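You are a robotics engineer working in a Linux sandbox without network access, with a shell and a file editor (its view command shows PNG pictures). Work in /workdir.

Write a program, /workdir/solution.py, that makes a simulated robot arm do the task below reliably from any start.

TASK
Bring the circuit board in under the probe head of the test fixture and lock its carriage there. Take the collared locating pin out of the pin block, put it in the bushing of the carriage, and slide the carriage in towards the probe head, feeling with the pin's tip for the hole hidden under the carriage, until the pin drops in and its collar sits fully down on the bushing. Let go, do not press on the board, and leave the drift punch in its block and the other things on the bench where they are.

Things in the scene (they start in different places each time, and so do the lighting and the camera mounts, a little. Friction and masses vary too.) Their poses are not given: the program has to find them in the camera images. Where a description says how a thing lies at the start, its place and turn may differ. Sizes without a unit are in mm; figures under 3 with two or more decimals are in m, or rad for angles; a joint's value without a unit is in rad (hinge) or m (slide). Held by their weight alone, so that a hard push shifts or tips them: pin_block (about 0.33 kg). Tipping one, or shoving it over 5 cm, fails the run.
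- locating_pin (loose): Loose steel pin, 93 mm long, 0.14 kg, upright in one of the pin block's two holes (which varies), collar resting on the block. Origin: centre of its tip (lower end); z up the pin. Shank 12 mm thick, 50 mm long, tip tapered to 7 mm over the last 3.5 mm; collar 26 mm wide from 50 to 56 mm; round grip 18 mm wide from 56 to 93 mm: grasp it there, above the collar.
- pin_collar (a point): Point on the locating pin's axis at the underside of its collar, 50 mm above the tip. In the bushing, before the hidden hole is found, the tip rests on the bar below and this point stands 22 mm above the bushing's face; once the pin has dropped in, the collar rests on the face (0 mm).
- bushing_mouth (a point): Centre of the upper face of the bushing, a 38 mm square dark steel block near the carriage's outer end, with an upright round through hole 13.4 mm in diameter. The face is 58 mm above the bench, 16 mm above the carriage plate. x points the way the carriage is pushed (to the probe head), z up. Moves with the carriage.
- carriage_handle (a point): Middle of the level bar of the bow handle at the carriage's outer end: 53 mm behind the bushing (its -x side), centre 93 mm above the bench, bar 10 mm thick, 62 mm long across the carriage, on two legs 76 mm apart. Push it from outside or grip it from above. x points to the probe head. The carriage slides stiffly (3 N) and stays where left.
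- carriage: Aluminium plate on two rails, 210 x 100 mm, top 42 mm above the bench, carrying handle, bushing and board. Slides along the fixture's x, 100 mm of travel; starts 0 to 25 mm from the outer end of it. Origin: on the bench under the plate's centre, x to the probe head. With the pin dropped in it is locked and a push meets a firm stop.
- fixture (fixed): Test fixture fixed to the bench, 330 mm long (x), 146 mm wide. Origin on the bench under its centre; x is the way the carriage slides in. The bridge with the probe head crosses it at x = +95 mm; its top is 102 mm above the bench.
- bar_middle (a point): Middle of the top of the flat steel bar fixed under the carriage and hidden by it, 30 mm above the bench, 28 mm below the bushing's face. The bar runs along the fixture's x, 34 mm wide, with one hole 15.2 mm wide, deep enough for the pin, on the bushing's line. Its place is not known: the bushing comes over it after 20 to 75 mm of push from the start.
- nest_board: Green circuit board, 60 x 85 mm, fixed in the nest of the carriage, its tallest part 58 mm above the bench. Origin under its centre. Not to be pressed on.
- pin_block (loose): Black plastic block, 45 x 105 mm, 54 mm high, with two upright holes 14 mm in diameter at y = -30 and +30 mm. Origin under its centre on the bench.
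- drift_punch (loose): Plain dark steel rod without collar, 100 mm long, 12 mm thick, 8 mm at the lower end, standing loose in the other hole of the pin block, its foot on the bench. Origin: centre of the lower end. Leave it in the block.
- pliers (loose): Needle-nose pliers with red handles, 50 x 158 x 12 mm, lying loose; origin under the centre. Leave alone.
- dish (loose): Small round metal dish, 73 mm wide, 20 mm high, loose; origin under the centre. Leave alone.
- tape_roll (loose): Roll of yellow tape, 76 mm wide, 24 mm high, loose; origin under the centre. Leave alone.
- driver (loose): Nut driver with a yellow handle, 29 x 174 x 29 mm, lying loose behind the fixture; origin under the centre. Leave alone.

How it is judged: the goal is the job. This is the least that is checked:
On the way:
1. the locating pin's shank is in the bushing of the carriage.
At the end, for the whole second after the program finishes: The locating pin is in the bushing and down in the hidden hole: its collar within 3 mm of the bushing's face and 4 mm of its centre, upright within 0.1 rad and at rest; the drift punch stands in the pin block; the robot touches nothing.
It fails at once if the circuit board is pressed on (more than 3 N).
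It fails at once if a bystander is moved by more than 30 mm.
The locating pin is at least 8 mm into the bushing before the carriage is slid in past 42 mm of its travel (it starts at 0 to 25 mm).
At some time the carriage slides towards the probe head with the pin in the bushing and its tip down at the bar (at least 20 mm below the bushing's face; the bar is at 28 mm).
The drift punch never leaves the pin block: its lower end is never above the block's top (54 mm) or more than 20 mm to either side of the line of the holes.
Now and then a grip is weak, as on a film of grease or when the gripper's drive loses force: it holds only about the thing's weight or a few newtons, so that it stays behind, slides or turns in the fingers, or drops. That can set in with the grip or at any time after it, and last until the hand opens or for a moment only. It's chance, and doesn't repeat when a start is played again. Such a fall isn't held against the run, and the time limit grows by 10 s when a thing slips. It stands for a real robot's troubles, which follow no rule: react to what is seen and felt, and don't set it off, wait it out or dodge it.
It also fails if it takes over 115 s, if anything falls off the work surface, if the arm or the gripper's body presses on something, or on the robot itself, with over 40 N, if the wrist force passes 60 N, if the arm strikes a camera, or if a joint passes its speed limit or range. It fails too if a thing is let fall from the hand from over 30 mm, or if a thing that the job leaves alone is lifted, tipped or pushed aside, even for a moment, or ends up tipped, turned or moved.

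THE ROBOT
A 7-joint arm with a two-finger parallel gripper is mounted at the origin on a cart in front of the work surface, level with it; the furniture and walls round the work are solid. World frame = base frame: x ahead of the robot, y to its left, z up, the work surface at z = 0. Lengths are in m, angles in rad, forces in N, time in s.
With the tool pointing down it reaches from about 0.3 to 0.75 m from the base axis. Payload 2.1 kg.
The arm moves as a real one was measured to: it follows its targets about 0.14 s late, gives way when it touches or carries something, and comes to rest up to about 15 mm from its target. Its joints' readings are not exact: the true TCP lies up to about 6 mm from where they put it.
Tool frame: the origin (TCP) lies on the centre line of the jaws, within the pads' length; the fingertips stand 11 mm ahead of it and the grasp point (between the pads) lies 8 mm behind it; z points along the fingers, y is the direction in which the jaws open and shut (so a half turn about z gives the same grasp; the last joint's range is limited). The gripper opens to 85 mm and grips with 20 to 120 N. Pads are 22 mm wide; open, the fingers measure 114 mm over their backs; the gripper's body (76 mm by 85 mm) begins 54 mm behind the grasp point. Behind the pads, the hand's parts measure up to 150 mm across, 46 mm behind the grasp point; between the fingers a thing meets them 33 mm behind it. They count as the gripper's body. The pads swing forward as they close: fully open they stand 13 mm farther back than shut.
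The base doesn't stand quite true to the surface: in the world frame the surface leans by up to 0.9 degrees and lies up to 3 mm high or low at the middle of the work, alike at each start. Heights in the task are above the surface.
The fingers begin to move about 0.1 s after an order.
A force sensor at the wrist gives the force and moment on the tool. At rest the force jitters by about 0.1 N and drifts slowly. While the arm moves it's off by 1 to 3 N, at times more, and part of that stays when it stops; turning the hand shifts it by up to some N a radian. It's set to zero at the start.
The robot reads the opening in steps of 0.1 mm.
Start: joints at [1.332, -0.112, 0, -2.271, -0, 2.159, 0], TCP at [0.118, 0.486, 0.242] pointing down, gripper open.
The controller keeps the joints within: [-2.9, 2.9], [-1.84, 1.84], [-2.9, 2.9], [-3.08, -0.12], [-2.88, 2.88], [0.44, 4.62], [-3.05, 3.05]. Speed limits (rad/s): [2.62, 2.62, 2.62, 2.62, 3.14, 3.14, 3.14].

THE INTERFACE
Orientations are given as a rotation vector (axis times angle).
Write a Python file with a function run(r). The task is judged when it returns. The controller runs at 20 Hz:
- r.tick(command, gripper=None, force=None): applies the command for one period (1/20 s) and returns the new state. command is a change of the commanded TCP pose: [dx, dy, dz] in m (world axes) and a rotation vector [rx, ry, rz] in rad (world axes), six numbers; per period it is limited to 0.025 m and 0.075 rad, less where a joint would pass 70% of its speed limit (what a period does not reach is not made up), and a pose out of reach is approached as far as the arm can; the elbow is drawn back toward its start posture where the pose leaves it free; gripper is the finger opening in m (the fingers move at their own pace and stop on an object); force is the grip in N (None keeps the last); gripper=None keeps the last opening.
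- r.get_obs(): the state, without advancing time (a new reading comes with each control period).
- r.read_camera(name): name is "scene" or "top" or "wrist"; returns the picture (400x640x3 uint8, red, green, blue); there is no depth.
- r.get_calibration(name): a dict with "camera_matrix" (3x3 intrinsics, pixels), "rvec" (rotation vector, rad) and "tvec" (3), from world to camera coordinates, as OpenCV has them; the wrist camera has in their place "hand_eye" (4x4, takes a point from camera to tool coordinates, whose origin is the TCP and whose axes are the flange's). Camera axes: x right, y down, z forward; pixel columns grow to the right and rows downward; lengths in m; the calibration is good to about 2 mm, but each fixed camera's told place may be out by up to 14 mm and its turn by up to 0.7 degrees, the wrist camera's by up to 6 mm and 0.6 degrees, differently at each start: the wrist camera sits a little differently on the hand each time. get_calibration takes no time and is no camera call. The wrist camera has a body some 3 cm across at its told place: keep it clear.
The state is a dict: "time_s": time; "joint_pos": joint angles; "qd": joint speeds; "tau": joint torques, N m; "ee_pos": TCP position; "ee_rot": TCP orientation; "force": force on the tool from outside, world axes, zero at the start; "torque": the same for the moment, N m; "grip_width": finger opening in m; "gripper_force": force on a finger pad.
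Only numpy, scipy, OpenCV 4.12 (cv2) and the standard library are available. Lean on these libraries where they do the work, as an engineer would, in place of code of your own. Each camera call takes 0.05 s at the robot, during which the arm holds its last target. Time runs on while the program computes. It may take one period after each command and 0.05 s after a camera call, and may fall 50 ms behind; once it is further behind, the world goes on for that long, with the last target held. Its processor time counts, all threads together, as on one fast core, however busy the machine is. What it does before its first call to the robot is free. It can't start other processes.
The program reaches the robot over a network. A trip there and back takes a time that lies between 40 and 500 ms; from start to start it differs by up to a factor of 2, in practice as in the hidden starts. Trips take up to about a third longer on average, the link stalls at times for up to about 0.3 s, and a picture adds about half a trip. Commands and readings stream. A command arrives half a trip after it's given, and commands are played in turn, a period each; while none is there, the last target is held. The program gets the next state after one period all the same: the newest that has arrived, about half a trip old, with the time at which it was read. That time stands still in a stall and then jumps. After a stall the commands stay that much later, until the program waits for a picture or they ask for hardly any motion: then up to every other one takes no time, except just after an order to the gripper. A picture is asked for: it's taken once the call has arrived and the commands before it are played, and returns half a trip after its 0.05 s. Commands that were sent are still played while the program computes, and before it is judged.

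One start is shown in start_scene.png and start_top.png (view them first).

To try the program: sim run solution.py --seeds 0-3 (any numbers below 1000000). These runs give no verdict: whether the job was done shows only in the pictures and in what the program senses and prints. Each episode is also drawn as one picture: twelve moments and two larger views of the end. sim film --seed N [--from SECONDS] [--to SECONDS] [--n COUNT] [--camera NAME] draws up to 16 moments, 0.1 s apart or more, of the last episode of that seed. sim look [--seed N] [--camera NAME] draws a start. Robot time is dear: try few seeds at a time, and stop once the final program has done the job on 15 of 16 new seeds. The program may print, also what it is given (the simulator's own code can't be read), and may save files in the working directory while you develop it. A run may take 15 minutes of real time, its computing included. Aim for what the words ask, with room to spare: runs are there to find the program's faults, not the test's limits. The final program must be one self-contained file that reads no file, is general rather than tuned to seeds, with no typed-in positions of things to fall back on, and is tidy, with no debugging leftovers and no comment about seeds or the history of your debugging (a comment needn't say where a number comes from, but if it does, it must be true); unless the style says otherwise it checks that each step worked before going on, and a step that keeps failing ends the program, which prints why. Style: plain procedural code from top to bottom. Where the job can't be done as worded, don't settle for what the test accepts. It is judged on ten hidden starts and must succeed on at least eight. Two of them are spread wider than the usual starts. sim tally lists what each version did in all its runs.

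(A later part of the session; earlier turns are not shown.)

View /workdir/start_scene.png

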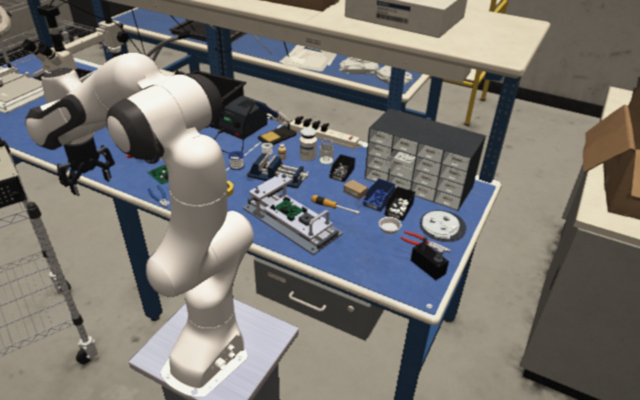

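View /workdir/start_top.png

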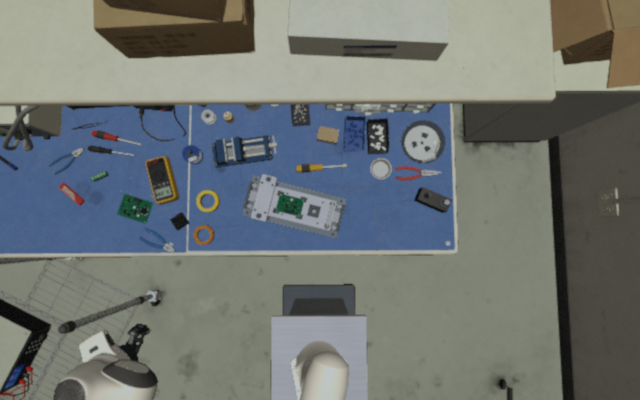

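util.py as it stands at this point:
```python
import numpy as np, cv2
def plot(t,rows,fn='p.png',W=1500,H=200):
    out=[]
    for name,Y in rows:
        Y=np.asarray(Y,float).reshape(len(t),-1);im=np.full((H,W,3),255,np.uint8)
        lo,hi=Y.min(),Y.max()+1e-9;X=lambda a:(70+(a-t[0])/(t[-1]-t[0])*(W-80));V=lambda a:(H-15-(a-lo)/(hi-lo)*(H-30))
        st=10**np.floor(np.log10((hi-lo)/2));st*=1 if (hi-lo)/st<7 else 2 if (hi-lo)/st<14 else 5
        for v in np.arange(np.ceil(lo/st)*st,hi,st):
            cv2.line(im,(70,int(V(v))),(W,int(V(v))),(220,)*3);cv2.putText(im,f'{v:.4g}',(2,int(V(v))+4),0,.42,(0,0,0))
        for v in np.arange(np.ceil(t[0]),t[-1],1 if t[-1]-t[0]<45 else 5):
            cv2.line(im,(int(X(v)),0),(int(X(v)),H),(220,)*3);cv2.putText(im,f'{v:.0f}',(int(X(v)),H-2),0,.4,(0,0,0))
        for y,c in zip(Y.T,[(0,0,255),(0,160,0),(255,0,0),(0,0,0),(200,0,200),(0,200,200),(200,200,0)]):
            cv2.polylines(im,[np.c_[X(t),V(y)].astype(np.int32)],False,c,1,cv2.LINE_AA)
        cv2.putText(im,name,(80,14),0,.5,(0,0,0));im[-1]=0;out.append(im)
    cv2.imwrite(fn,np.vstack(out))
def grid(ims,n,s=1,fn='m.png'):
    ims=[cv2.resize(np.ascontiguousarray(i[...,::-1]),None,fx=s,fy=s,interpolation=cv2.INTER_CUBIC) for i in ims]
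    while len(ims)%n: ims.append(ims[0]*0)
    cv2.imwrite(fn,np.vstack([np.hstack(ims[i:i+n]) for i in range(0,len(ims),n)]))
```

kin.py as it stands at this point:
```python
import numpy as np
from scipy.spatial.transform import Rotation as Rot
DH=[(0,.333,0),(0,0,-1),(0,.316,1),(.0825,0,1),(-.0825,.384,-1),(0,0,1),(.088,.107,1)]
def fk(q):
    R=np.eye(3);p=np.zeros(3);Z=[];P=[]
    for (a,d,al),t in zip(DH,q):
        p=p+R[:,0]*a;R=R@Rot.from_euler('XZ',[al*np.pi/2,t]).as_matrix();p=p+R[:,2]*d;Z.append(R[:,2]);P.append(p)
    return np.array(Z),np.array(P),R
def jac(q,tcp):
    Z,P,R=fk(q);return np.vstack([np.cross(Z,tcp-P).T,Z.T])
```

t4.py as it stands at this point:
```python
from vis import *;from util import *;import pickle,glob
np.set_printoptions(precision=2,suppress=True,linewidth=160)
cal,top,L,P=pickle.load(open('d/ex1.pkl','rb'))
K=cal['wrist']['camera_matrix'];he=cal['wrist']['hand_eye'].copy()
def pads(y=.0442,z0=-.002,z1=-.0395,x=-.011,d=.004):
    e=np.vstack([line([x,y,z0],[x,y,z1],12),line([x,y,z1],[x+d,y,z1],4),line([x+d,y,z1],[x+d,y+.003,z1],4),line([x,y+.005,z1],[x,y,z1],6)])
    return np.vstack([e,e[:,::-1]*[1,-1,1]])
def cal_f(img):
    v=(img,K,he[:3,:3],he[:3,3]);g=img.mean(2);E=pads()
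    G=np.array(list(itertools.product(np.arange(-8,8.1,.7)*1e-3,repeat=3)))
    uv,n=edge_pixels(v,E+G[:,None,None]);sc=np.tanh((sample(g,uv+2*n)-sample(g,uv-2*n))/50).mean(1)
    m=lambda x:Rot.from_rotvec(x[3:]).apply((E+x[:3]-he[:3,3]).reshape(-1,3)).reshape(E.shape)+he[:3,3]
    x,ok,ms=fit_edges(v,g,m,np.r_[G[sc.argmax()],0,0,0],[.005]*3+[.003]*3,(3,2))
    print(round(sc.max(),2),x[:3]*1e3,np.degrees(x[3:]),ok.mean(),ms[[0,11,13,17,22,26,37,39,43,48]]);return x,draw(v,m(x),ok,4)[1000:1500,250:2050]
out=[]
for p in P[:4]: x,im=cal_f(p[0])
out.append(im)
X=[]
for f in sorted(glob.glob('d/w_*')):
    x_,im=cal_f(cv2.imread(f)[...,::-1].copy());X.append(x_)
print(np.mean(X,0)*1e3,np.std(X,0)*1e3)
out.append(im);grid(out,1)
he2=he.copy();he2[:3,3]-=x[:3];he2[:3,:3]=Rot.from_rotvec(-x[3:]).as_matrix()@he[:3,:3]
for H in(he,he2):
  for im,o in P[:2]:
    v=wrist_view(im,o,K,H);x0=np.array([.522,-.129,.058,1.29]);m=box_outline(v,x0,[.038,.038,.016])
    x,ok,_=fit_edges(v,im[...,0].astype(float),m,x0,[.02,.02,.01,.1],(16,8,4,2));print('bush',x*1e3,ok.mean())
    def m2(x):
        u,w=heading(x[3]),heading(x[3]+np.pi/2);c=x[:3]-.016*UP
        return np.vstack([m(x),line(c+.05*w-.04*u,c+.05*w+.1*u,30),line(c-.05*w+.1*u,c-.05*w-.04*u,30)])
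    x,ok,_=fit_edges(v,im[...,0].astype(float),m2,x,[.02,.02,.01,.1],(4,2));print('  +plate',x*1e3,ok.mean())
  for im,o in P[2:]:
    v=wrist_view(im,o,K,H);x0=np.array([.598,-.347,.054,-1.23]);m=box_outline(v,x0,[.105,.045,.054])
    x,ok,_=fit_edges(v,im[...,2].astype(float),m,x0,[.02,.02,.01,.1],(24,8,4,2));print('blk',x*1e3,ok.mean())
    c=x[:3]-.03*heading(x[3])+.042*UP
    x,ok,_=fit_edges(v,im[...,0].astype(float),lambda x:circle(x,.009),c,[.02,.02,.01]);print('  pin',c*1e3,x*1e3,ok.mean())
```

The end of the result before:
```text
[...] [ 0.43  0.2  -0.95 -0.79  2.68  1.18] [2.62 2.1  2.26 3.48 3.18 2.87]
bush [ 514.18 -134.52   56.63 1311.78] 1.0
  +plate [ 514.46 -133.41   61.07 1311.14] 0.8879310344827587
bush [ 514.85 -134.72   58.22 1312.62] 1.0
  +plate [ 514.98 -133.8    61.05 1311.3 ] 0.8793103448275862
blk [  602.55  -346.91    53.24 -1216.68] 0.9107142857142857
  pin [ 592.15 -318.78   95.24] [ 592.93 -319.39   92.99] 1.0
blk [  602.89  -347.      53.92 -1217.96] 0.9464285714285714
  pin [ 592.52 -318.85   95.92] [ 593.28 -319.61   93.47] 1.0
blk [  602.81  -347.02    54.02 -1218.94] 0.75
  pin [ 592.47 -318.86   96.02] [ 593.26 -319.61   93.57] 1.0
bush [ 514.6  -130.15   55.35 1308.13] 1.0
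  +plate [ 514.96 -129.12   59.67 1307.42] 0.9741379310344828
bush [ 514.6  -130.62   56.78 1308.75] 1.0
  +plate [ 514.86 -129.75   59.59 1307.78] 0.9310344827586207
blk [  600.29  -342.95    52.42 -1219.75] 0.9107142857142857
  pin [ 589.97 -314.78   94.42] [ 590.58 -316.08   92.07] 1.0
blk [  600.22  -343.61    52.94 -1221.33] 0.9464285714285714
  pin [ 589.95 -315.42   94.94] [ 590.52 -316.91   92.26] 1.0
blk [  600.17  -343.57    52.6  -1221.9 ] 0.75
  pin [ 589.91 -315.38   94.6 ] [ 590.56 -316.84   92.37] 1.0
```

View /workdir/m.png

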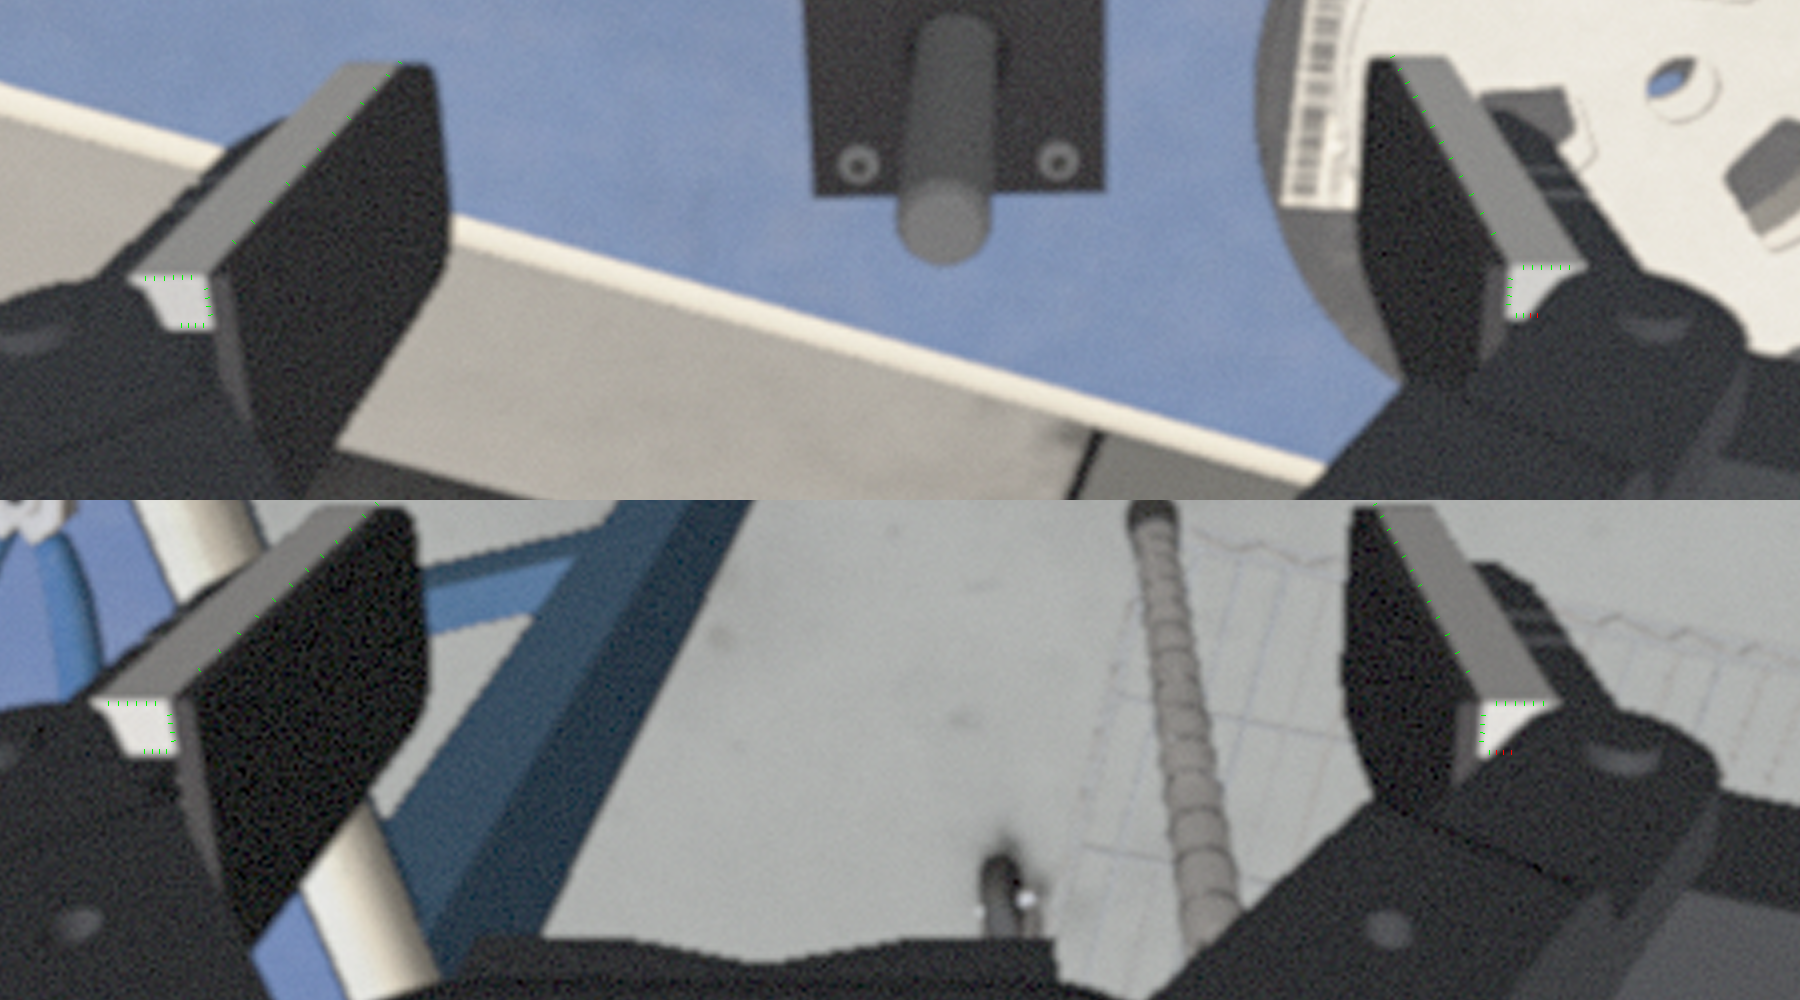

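```bash
cd /workdir; sed -e 's/im\[\.\.\.,\([02]\)\]\.astype(float)/255*(im[...,\1]\/255.)**2.2/g' -e 's/g=img.mean(2)/g=255*(img.mean(2)\/255)**2.2/' t4.py > t5.py; python3 t5.py | tail -28
cat > ex2.py <<'E'
E
sed -n '1,$p' coarse.py >> ex2.py; sed '1d' vis.py >> ex2.py; cat >> ex2.py <<'E'
import pickle
LOG=[];PICS=[];S={}
Z3=np.zeros(3)
def down(yaw): return Rot.from_euler('xz',[np.pi,yaw])
def tick(r,d=Z3,w=Z3,g=None,f=None):
    o=r.tick(np.r_[d,w],g,f); S['p']=S['p']+d;S['R']=Rot.from_rotvec(w)*S['R']
    LOG.append(dict(o,cp=S['p'].copy(),cr=S['R'].as_rotvec(),goal=S.get('goal',Z3)));return o
def move(r,p,R,v=.25):
    S['goal']=p
    d=p-S['p'];w=(R*S['R'].inv()).as_rotvec()
    n=int(max(np.linalg.norm(d)/v,np.linalg.norm(w)/.7,.9)*20)
    s=np.diff((1-np.cos(np.linspace(0,np.pi,n+1)))/2)
    for k in s: tick(r,d*k,w*k)
    wait(r,10)
def wait(r,n):
    for _ in range(n): o=tick(r)
    return o
def err(o,p,R): return p-o['ee_pos'],(R*Rot.from_rotvec(o['ee_rot']).inv()).as_rotvec()
def settle(r,p,R,n=50):
    o=r.get_obs();S['goal']=p
    for i in range(n):
        e,w=err(o,p,R);o=tick(r,e*.06,w*.05)
    print(round(o['time_s'],2),'err',e*1e3,np.degrees(w),'F',o['force'])
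def slide(r,p,R,u,v,fmax):
    S['goal']=p
    f0=np.mean([tick(r)['force'] for _ in range(4)],0);o=r.get_obs()
    for i in range(400):
        e,w=err(o,p,R);a=e@u
        if a<.001 or (f0-o['force'])@u>fmax: break
        o=tick(r,u*min(v,a*1.1+.002)*.05+(e-a*u)*.06,w*.05)
    print(round(o['time_s'],2),'slide',e*1e3,np.degrees(w),'F',o['force']-f0)
def snap(r):
    im=r.read_camera('wrist');PICS.append((im,r.get_obs()));return wrist_view(im,r.get_obs(),S['K'],S['he'])
def run(r):
    np.set_printoptions(precision=2,suppress=True)
    o=r.get_obs();S['p']=o['ee_pos'].copy();S['R']=Rot.from_rotvec(o['ee_rot'])
    cal={n:r.get_calibration(n) for n in('top','wrist','scene')}
    S['K']=cal['wrist']['camera_matrix'];S['he']=cal['wrist']['hand_eye']
    top=r.read_camera('top')
    bush=np.array([.5147,-.1302,.058]);fy=1.308;pin=np.array([.5905,-.3162,.096]);by=-1.22
    move(r,np.array([.42,.25,.24]),down(0))
    R=down(by);p=pin+.03*UP;move(r,p+.05*UP,R);move(r,p,R);tick(r,g=.05);settle(r,p,R);snap(r)
    slide(r,pin-.021*UP,R,-UP,.03,6);settle(r,pin-.021*UP,R,10);snap(r)
    tick(r,g=0,f=80);o=wait(r,25);print(o);snap(r)
    slide(r,pin+.09*UP,R,UP,.04,8);snap(r)
    R=down(fy-np.pi);move(r,bush+.13*UP,R,.15);snap(r)
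    slide(r,bush+.082*UP,R,-UP,.03,6);settle(r,bush+.082*UP,R,20);snap(r)
    slide(r,bush+.03*UP,R,-UP,.012,7);snap(r)
    if r.get_obs()['ee_pos'][2]<bush[2]+.05:
        tick(r,g=.045);wait(r,20);snap(r)
        slide(r,bush+.095*UP,R,UP,.05,8);snap(r)
        u=heading(fy);tick(r,g=0.02);move(r,bush+.095*UP-.085*u,R);snap(r)
        slide(r,bush+.033*UP-.085*u,R,-UP,.05,6);snap(r)
        slide(r,bush+.033*UP+.02*u,R,u,.015,11);snap(r)
        move(r,r.get_obs()['ee_pos']-.015*u,R);snap(r)
        move(r,S['p']+.05*UP,R);move(r,S['p']+.085*u,R);snap(r)
    pickle.dump((cal,top,LOG,PICS),open('d/ex2.pkl','wb'))
E
sim run ex2.py --seeds 0
cat > t6.py <<'E'
from util import *;import pickle
from scipy.spatial.transform import Rotation as Rot
cal,top,L,P=pickle.load(open('d/ex2.pkl','rb'))
grid([p[0][40:380,130:450] for p in P],4,1.5)
L=L[110:]
g=lambda k:np.array([l[k] for l in L])
t=g('time_s')
plot(t,[('cmd-pos',np.clip((g('cp')-g('ee_pos'))*1e3,-25,25)),('rerr',np.clip(np.degrees((Rot.from_rotvec(g('ee_rot')).as_matrix()[:,:2,2])),-3,3)),('pos-goal',np.clip((g('ee_pos')-g('goal'))*1e3,-6,6)),('z',g('ee_pos')[:,2]*1e3),('F',g('force')),('T',g('torque')),('w',np.c_[g('grip_width')*1e3,g('gripper_force')])],W=1800)
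E
python3 t6.py
```

View /workdir/m.png

View /workdir/p.png

```text
0.64 [-2.26  4.79 -2.89] [-0.12  0.46 -0.01] 0.9038461538461539 [ 0.23  0.01 -0.07 -0.01 -0.04  1.31 -0.11 -0.03 -2.1  -0.06]
0.59 [ 2.73  0.74 -2.72] [0.05 0.   0.13] 0.9230769230769231 [ 1.13 -0.   -0.01 -0.25 -0.13 -0.02 -0.    0.   -1.51 -0.24]
0.64 [-3.74  0.68 -3.46] [ 0.16 -0.02  0.37] 0.9423076923076923 [-0.13 -0.01 -0.13  0.12  0.01  0.09  0.18  0.07 -2.04 -0.21]
0.61 [ 3.1  -1.36 -3.74] [ 0.05 -0.02  0.21] 0.9615384615384616 [-0.19 -0.15 -0.02 -0.26 -0.24 -0.06 -0.12  0.   -0.27 -0.11]
0.67 [1.51 2.26 0.14] [-0.02 -0.13  0.38] 0.9230769230769231 [-0.26  0.11  0.23 -0.01 -0.12  0.65  0.06 -0.04 -2.05 -0.2 ]
0.62 [-1.08 -0.96 -1.64] [-0.27  0.2  -0.13] 0.8461538461538461 [ 0.92 -0.16 -0.14 -0.15 -0.36  1.32  0.02 -0.07 -1.78  0.02]
0.72 [-2.2   0.18 -1.08] [ 0.21  0.01 -0.06] 0.9230769230769231 [ 0.21 -0.11 -0.11 -0.1  -0.15  0.06  0.06  0.11 -2.15 -0.11]
[ 0.48  0.24 -1.37 -0.05  0.36  1.27] [2.59 2.16 2.22 3.46 2.75 2.97]
bush [ 514.8  -133.54   60.74 1311.98] 1.0
  +plate [ 514.54 -133.47   60.68 1312.77] 1.0
bush [ 515.32 -133.94   60.71 1313.55] 1.0
  +plate [ 515.04 -133.85   60.76 1312.91] 1.0
blk [  602.43  -346.29    55.75 -1217.14] 0.9107142857142857
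  pin [ 592.04 -318.14   97.75] [ 593.04 -320.77   84.06] 1.0
blk [  602.8   -346.52    55.44 -1218.12] 0.9285714285714286
  pin [ 592.44 -318.37   97.44] [ 593.31 -320.49   89.38] 1.0
blk [  602.71  -346.55    55.37 -1218.35] 0.7142857142857143
  pin [ 592.36 -318.39   97.37] [ 593.39 -320.61   89.24] 1.0
bush [ 514.72 -130.26   59.13 1307.51] 1.0
  +plate [ 514.56 -130.26   58.99 1308.34] 1.0
bush [ 514.72 -130.63   59.1  1308.75] 1.0
  +plate [ 514.58 -130.59   59.09 1308.59] 1.0
blk [  600.48  -343.64    54.33 -1220.81] 0.9107142857142857
  pin [ 590.19 -315.46   96.33] [ 590.97 -318.31   82.3 ] 1.0
blk [  600.37  -344.11    54.05 -1221.79] 0.9285714285714286
  pin [ 590.11 -315.92   96.05] [ 590.73 -318.3    87.79] 1.0
blk [  600.33  -344.13    53.77 -1221.86] 0.7142857142857143
  pin [ 590.08 -315.94   95.77] [ 590.85 -318.39   87.65] 1.0
seed 0: ran (56.13 s)
  peaks (forces smoothed over 0.04 s; joint_speed as a share of its limit): {'wrist_N': 14.31, 'joint_speed': 0.32}
  printed:
    9.57 err [-2.33  1.4  -1.24] [0.11 0.18 0.05] F [ 0.89 -8.26 -0.  ]
    12.88 slide [ 3.66 -1.86 -0.93] [ 0.02 -0.08  0.  ] F [-0.24  0.18  0.11]
    13.4 err [ 3.14 -1.66  4.28] [ 0.01 -0.07 -0.01] F [ 0.69 -8.21  0.04]
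    {'time_s': 15.325, 'joint_pos': array([-0.46,  0.6 , -0.03, -1.73,  0.02,  2.34,  0.71]), 'qd': array([-0.  ,  0.  ,  0.01,  0.  , -0.  ,  0.  ,  0.  ]), 'tau': array([ -1.16, -47.07,   0.44,  22.82,  -0.47,   2.69,   0.4 ]), 'ee_pos': array([ 0.59, -0.32,  0.07]), 'ee_rot': array([-2.58,  1.8 , -0.01]), 'force': array([ 0.3 , -7.84,  1.09]), 'torque': array([-0.13,  0.06, -0.08]), 'gripper_force': 78.26682358732796, 'grip_width': 0.016028999999999998}
    19.81 slide [ 0.5  -0.46  0.38] [-0.08 -0.02 -0.04] F [ 0.77 -0.43 -3.31]
    25.34 slide [ 3.85  0.52 -0.01] [0.09 0.26 0.17] F [-0.72 -0.13  0.21]
    26.33 err [ 2.85 -0.6   8.99] [0.15 0.09 0.03] F [-1.72 -8.6  -1.62]
    31.76 slide [ -1.33   0.88 -11.06] [ 0.03 -0.31  0.08] F [-3.02  0.34  7.89]
    36.36 slide [-0.14  0.52  0.79] [0.29 0.15 0.03] F [-0.83 -0.64 -0.42]
    41.16 slide [-2.77  1.43  0.31] [ 0.09 -0.18 -0.11] F [ 0.23 -0.53  0.1 ]
    48.62 slide [ 8.84 32.88 -1.14] [0.55 0.08 0.17] F [ -1.32 -11.13  -0.78]
seed 0 drawn, picture: /workdir/pics/film_5_0.png
1 run
```

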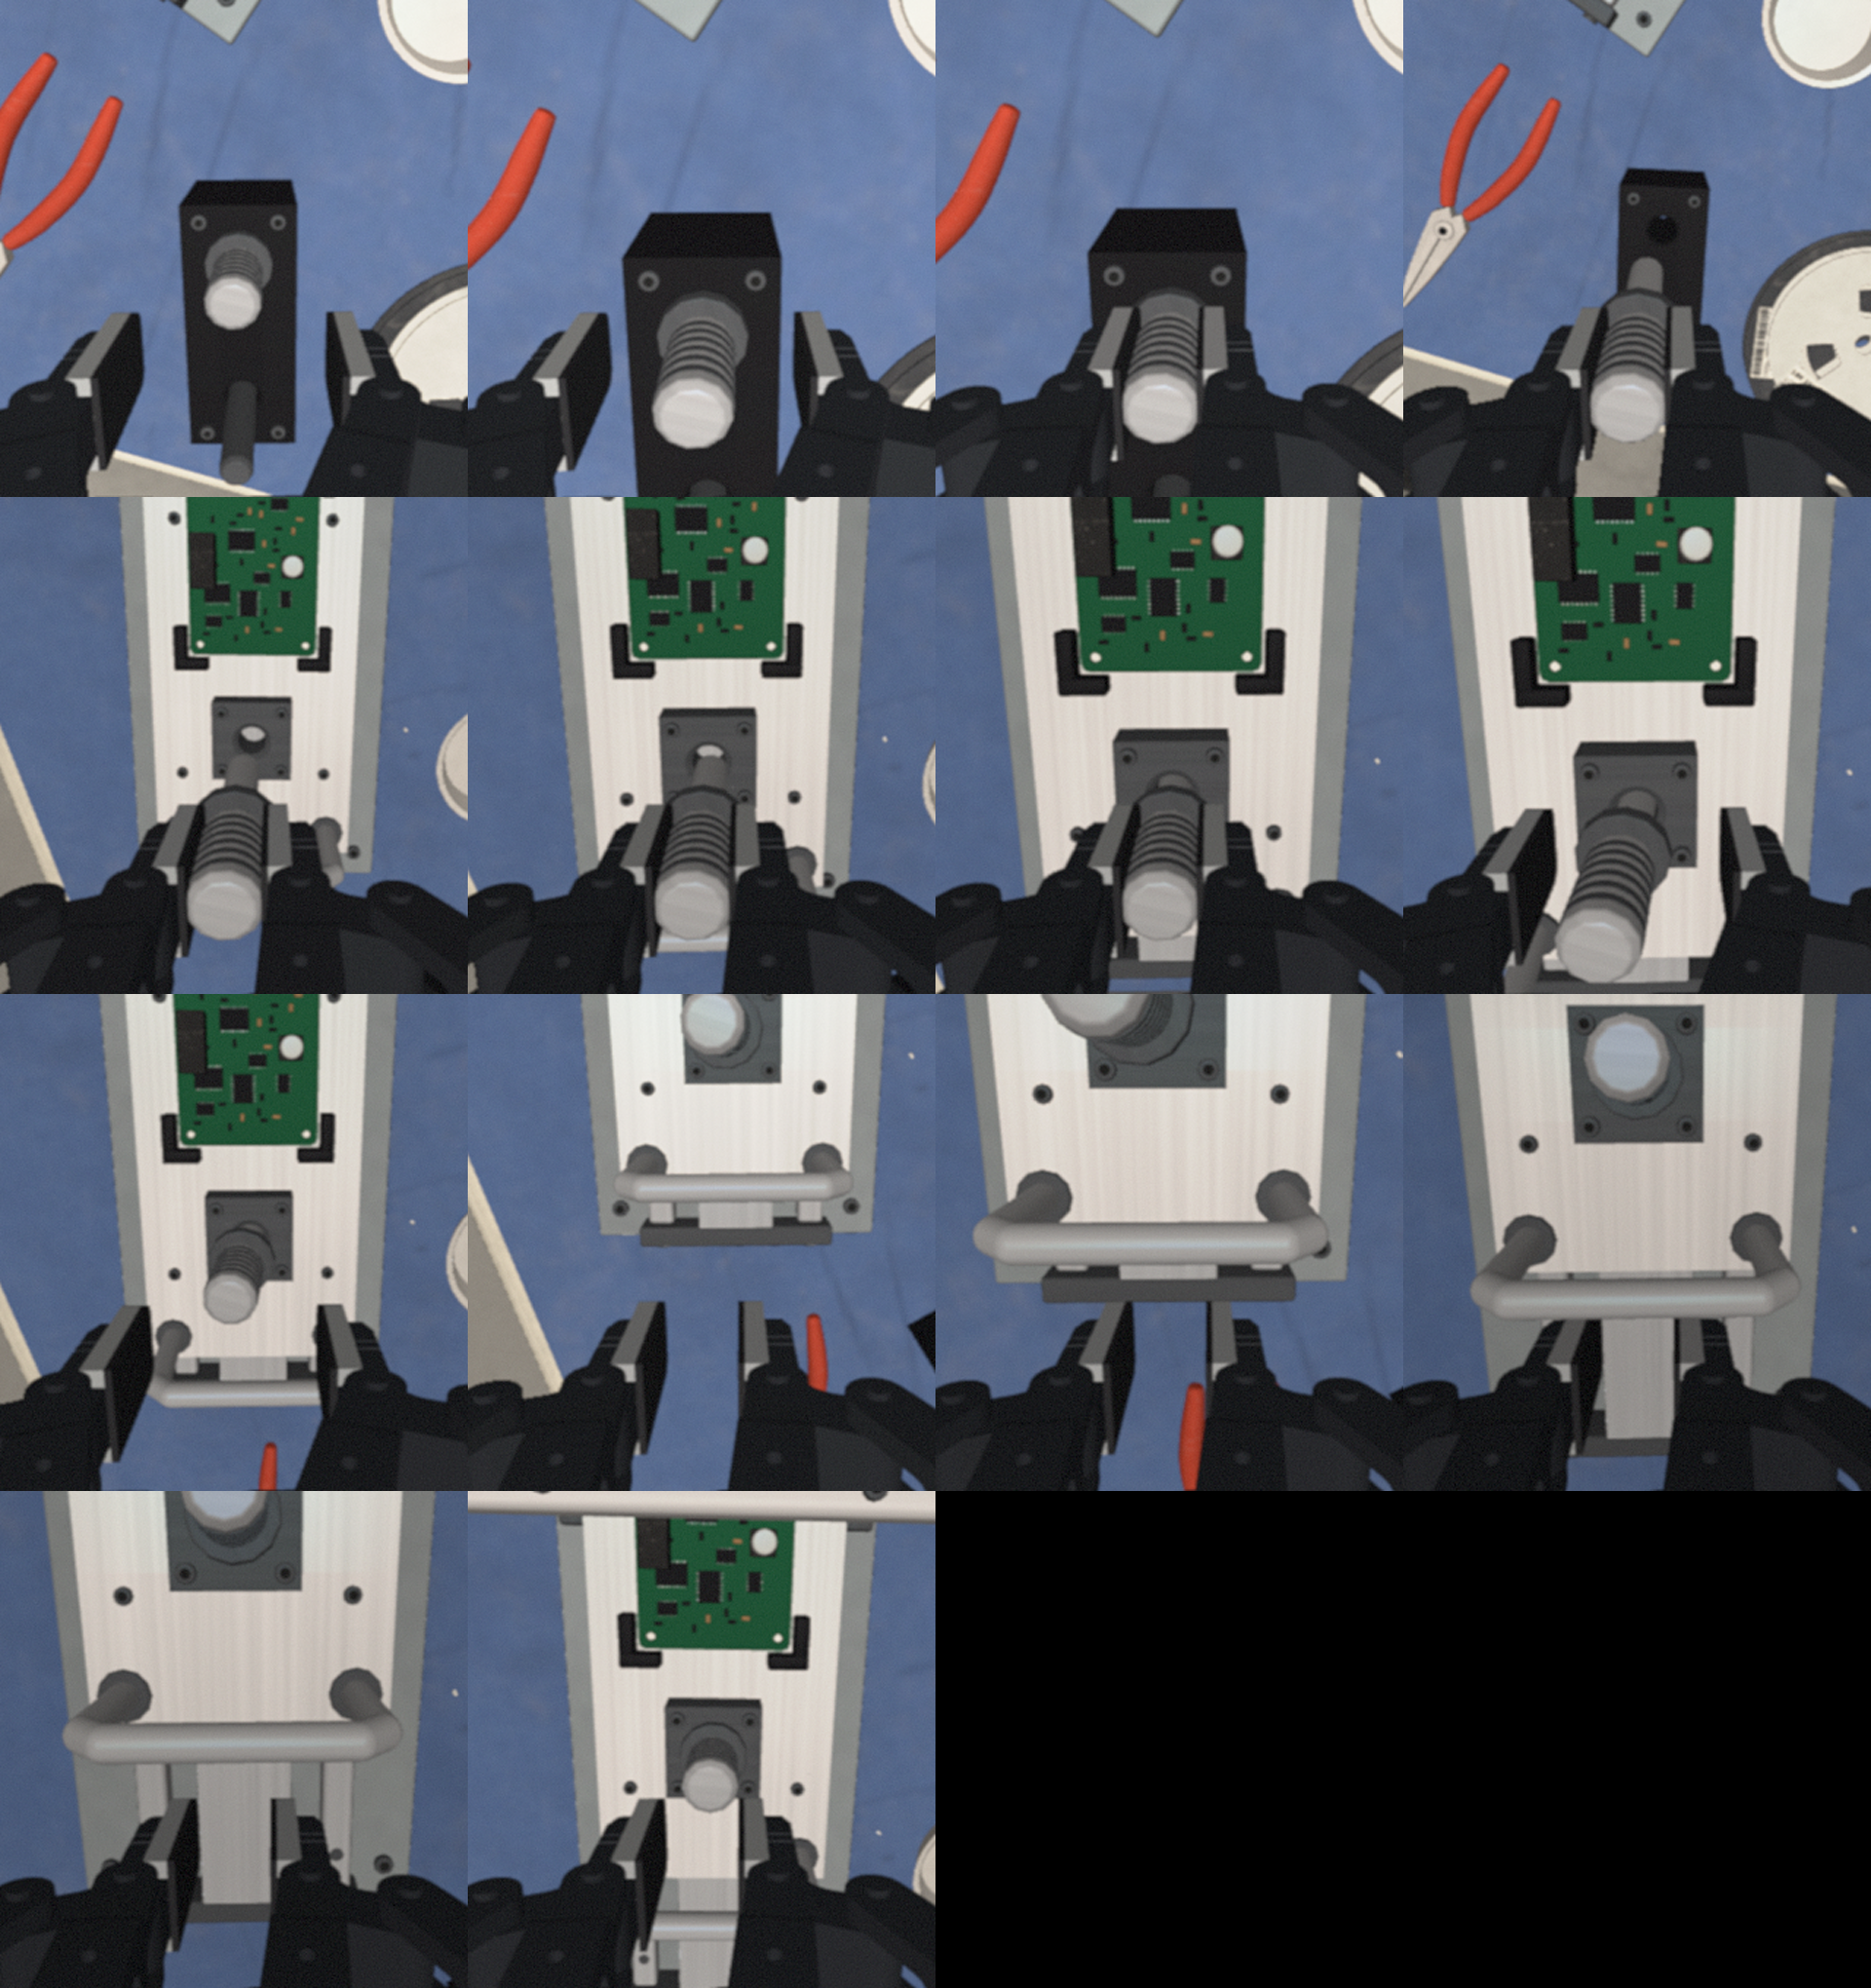

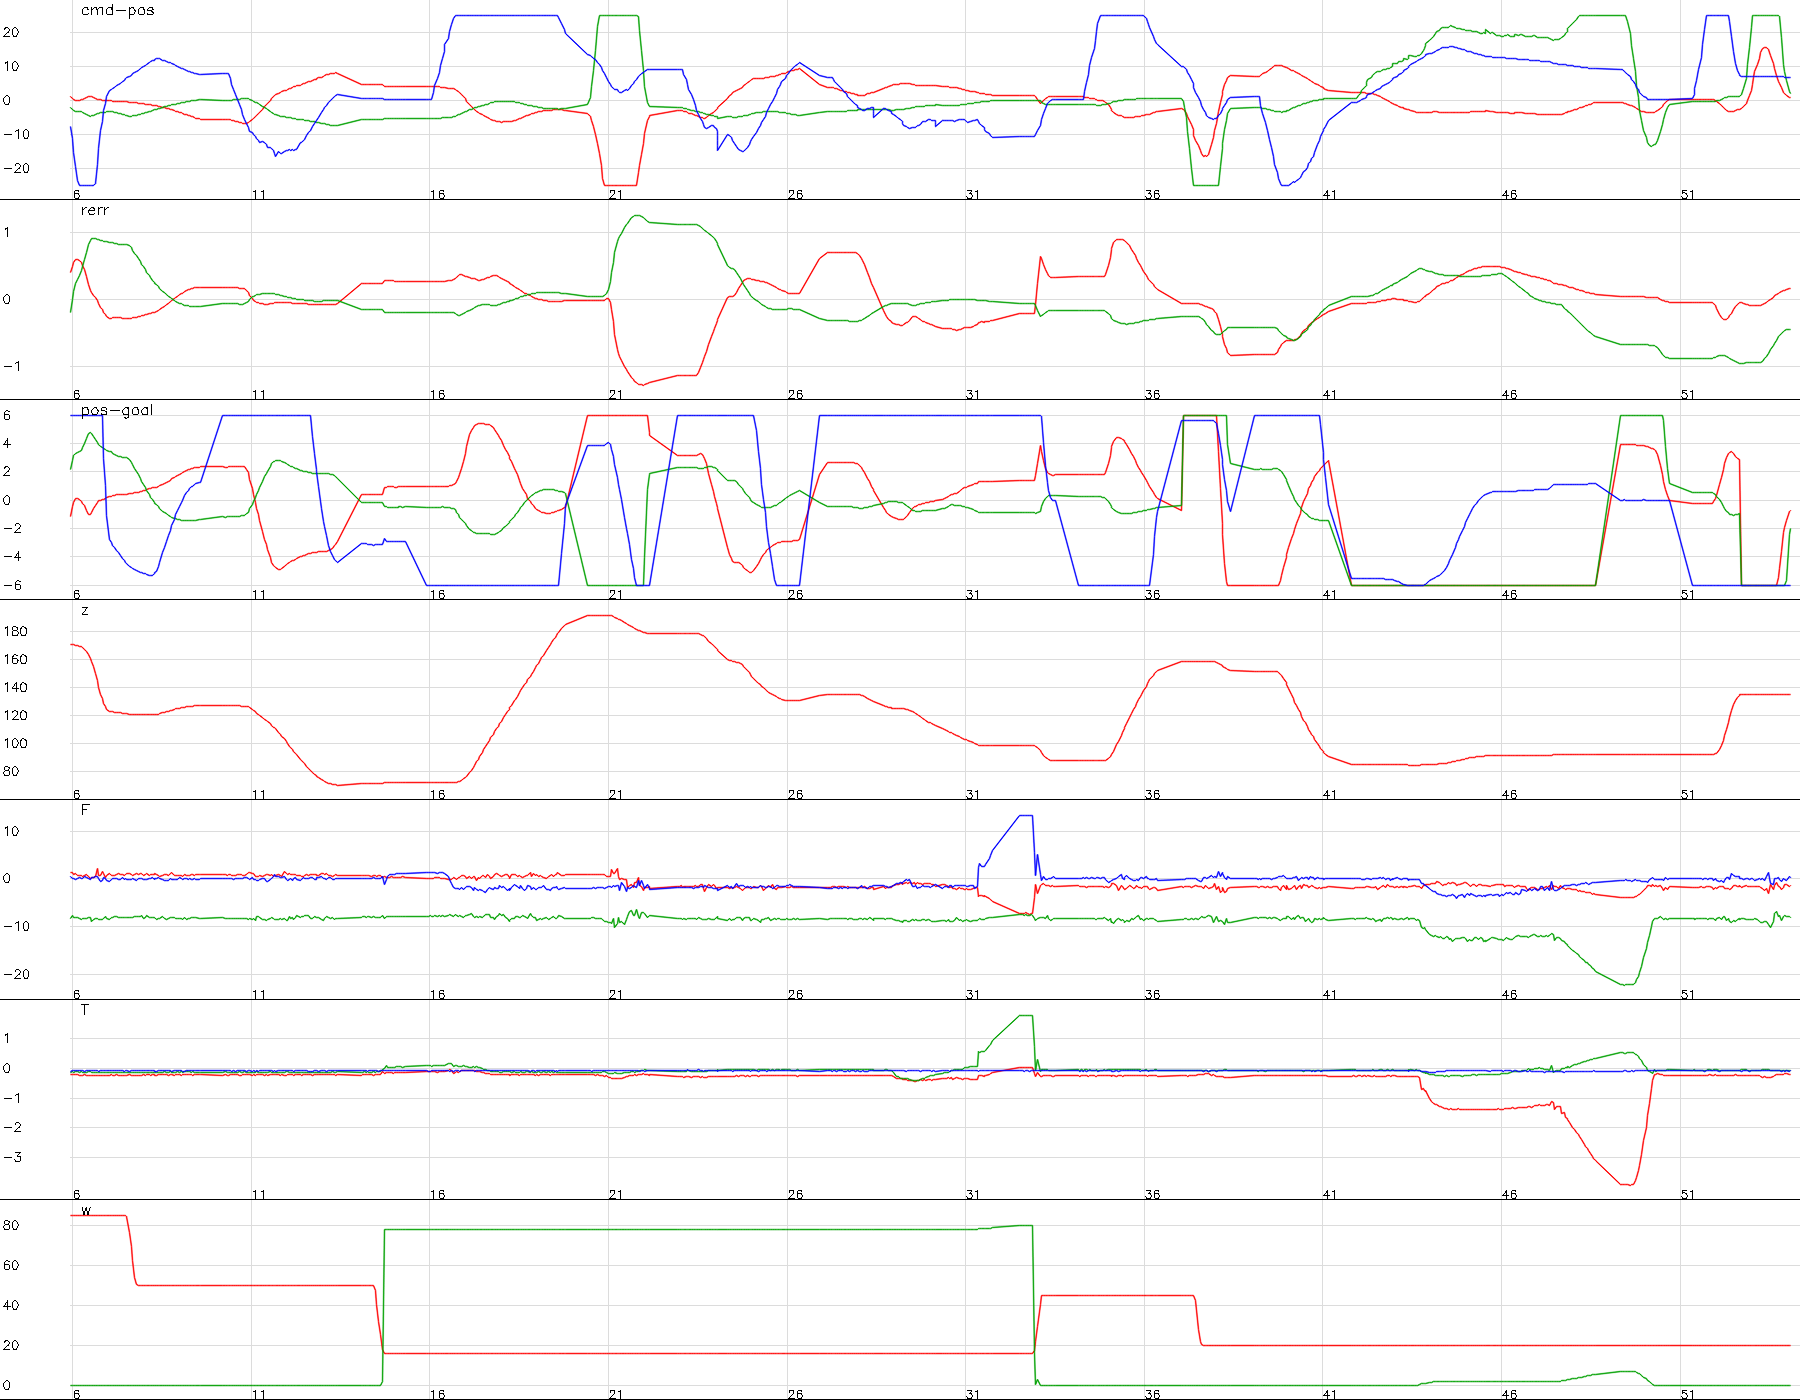

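```bash
cd /workdir; cat > t7.py <<'E'
from util import *;from kin import *;import pickle
from scipy.optimize import least_squares
np.set_printoptions(precision=2,suppress=True,linewidth=160)
def load(f,lag):
    L=pickle.load(open(f,'rb'))[2];g=lambda k:np.array([l[k] for l in L])
    t=g('time_s');cp=np.roll(g('cp'),lag,0);cr=np.roll(g('cr'),lag,0)
    e=np.c_[cp-g('ee_pos'),(Rot.from_rotvec(cr)*Rot.from_rotvec(g('ee_rot')).inv()).as_rotvec()]
    J=np.array([jac(l['joint_pos'],l['ee_pos']) for l in L]);eq=np.einsum('nij,nj->ni',np.linalg.pinv(J),e)
    v=np.linalg.norm(np.roll(cp,-3,0)-np.roll(cp,3,0),axis=1)/.3
    ok=(v<.012)&(abs(t-np.roll(t,10)-.5)<.06)&(t>5.5)
    if 'ex2' in f: ok&=(t<14)|((t>34)&(t<43))
    dq=np.gradient(g('joint_pos'),axis=0)*20
    return [a[ok] for a in(t,g('joint_pos'),dq,g('tau'),J,e,eq)]
for lag in (5,6,7,8,9,7):
    t,q,dq,tau,J,e,eq=[np.concatenate(x) for x in zip(load('d/ex1.pkl',lag),load('d/ex2.pkl',lag))]
    n=len(t);G=np.zeros((n,7,28))
    for k in range(n):
        R=np.eye(3);p=np.zeros(3);Z=[];P=[]
        for i,((a,d,al),x) in enumerate(zip(DH,q[k])):
            p=p+R[:,0]*a;R=R@Rot.from_euler('XZ',[al*np.pi/2,x]).as_matrix();p=p+R[:,2]*d;Z.append(R[:,2]);P.append(p)
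            for j in range(i+1):
                G[k,j,4*i]=np.cross(Z[j],p-P[j])[2];G[k,j,4*i+1:4*i+4]=np.cross(Z[j],R.T)[:,2]
    Jt=J.transpose(0,2,1);v=np.einsum('nij,nj->ni',J,dq);m=lambda A,x:np.einsum('nij,nj->ni',A,x)[...,None]
    A=np.concatenate([m(Jt[...,:3],e[:,:3]),m(Jt[...,3:],e[:,3:]),eq[:,:,None]*np.eye(7),-m(Jt[...,:3],v[:,:3]),-m(Jt[...,3:],v[:,3:]),np.tile(np.eye(7),(n,1,1)),G],2)
    x=np.linalg.lstsq(A.reshape(n*7,-1),tau.ravel(),rcond=1e-7)[0]
    print(lag,x[:18],(tau-A@x).std(0))
s=tau-A[...,11:]@x[11:]
for j in range(7): print(j+1,np.median(s[dq[:,j]>.004,j]),np.median(s[dq[:,j]<-.004,j]),np.percentile(s[:,j],[2,98]))
E
python3 t7.py 2>&1 | grep -v -i warn
```

```text
  return _methods._mean(a, axis=axis, dtype=dtype,
  ret = ret.dtype.type(ret / rcount)
5 [228.47  11.78  47.45  33.93 -33.62  13.88  31.47  20.38   7.77  38.36   0.94  -0.53  40.44   0.46 -16.42  -1.32 -12.81   0.03] [0.39 0.42 0.3  0.32 0.18 0.16 0.09]
6 [245.15  11.5   56.08  38.24 -34.69  15.97  32.15  22.7   10.42  36.77   1.04  -0.53  38.8    0.44 -21.73  -1.57 -22.53   0.02] [0.37 0.36 0.28 0.26 0.17 0.15 0.06]
7 [253.67  10.76  59.55  42.56 -32.33  17.45  33.51  24.89  11.81  34.21   0.57  -0.53  36.41   0.45 -25.56  -1.66 -27.28   0.01] [0.36 0.3  0.26 0.22 0.17 0.12 0.04]
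8 [258.43  10.78  62.81  45.75 -30.85  18.28  34.65  26.29  12.16  29.71  -0.07  -0.53  27.14   0.47 -20.6   -1.58 -22.62   0.01] [0.34 0.24 0.24 0.18 0.17 0.11 0.04]
9 [259.75  11.78  67.16  47.97 -30.81  19.18  35.59  26.6   12.19  22.11   0.51  -0.53  18.68   0.48 -14.19  -1.27 -15.5    0.  ] [0.33 0.2  0.25 0.16 0.17 0.1  0.03]
7 [253.67  10.76  59.55  42.56 -32.33  17.45  33.51  24.89  11.81  34.21   0.57  -0.53  36.41   0.45 -25.56  -1.66 -27.28   0.01] [0.36 0.3  0.26 0.22 0.17 0.12 0.04]
1 nan -0.5729720701882096 [-0.73  0.98]
2 -0.10774363653455232 -2.599165125429849 [-2.8   0.32]
3 0.07753696092640772 -0.1451197240610586 [-1.18  0.31]
4 1.3088803650722234 -0.372118820777537 [-0.47  1.48]
5 1.057529945883925 -0.7126542209104985 [-0.72  1.22]
6 0.5450868392781911 -0.5119864621705603 [-0.55  0.69]
7 0.37271253385965963 -0.37694640814259545 [-0.39  0.38]
```

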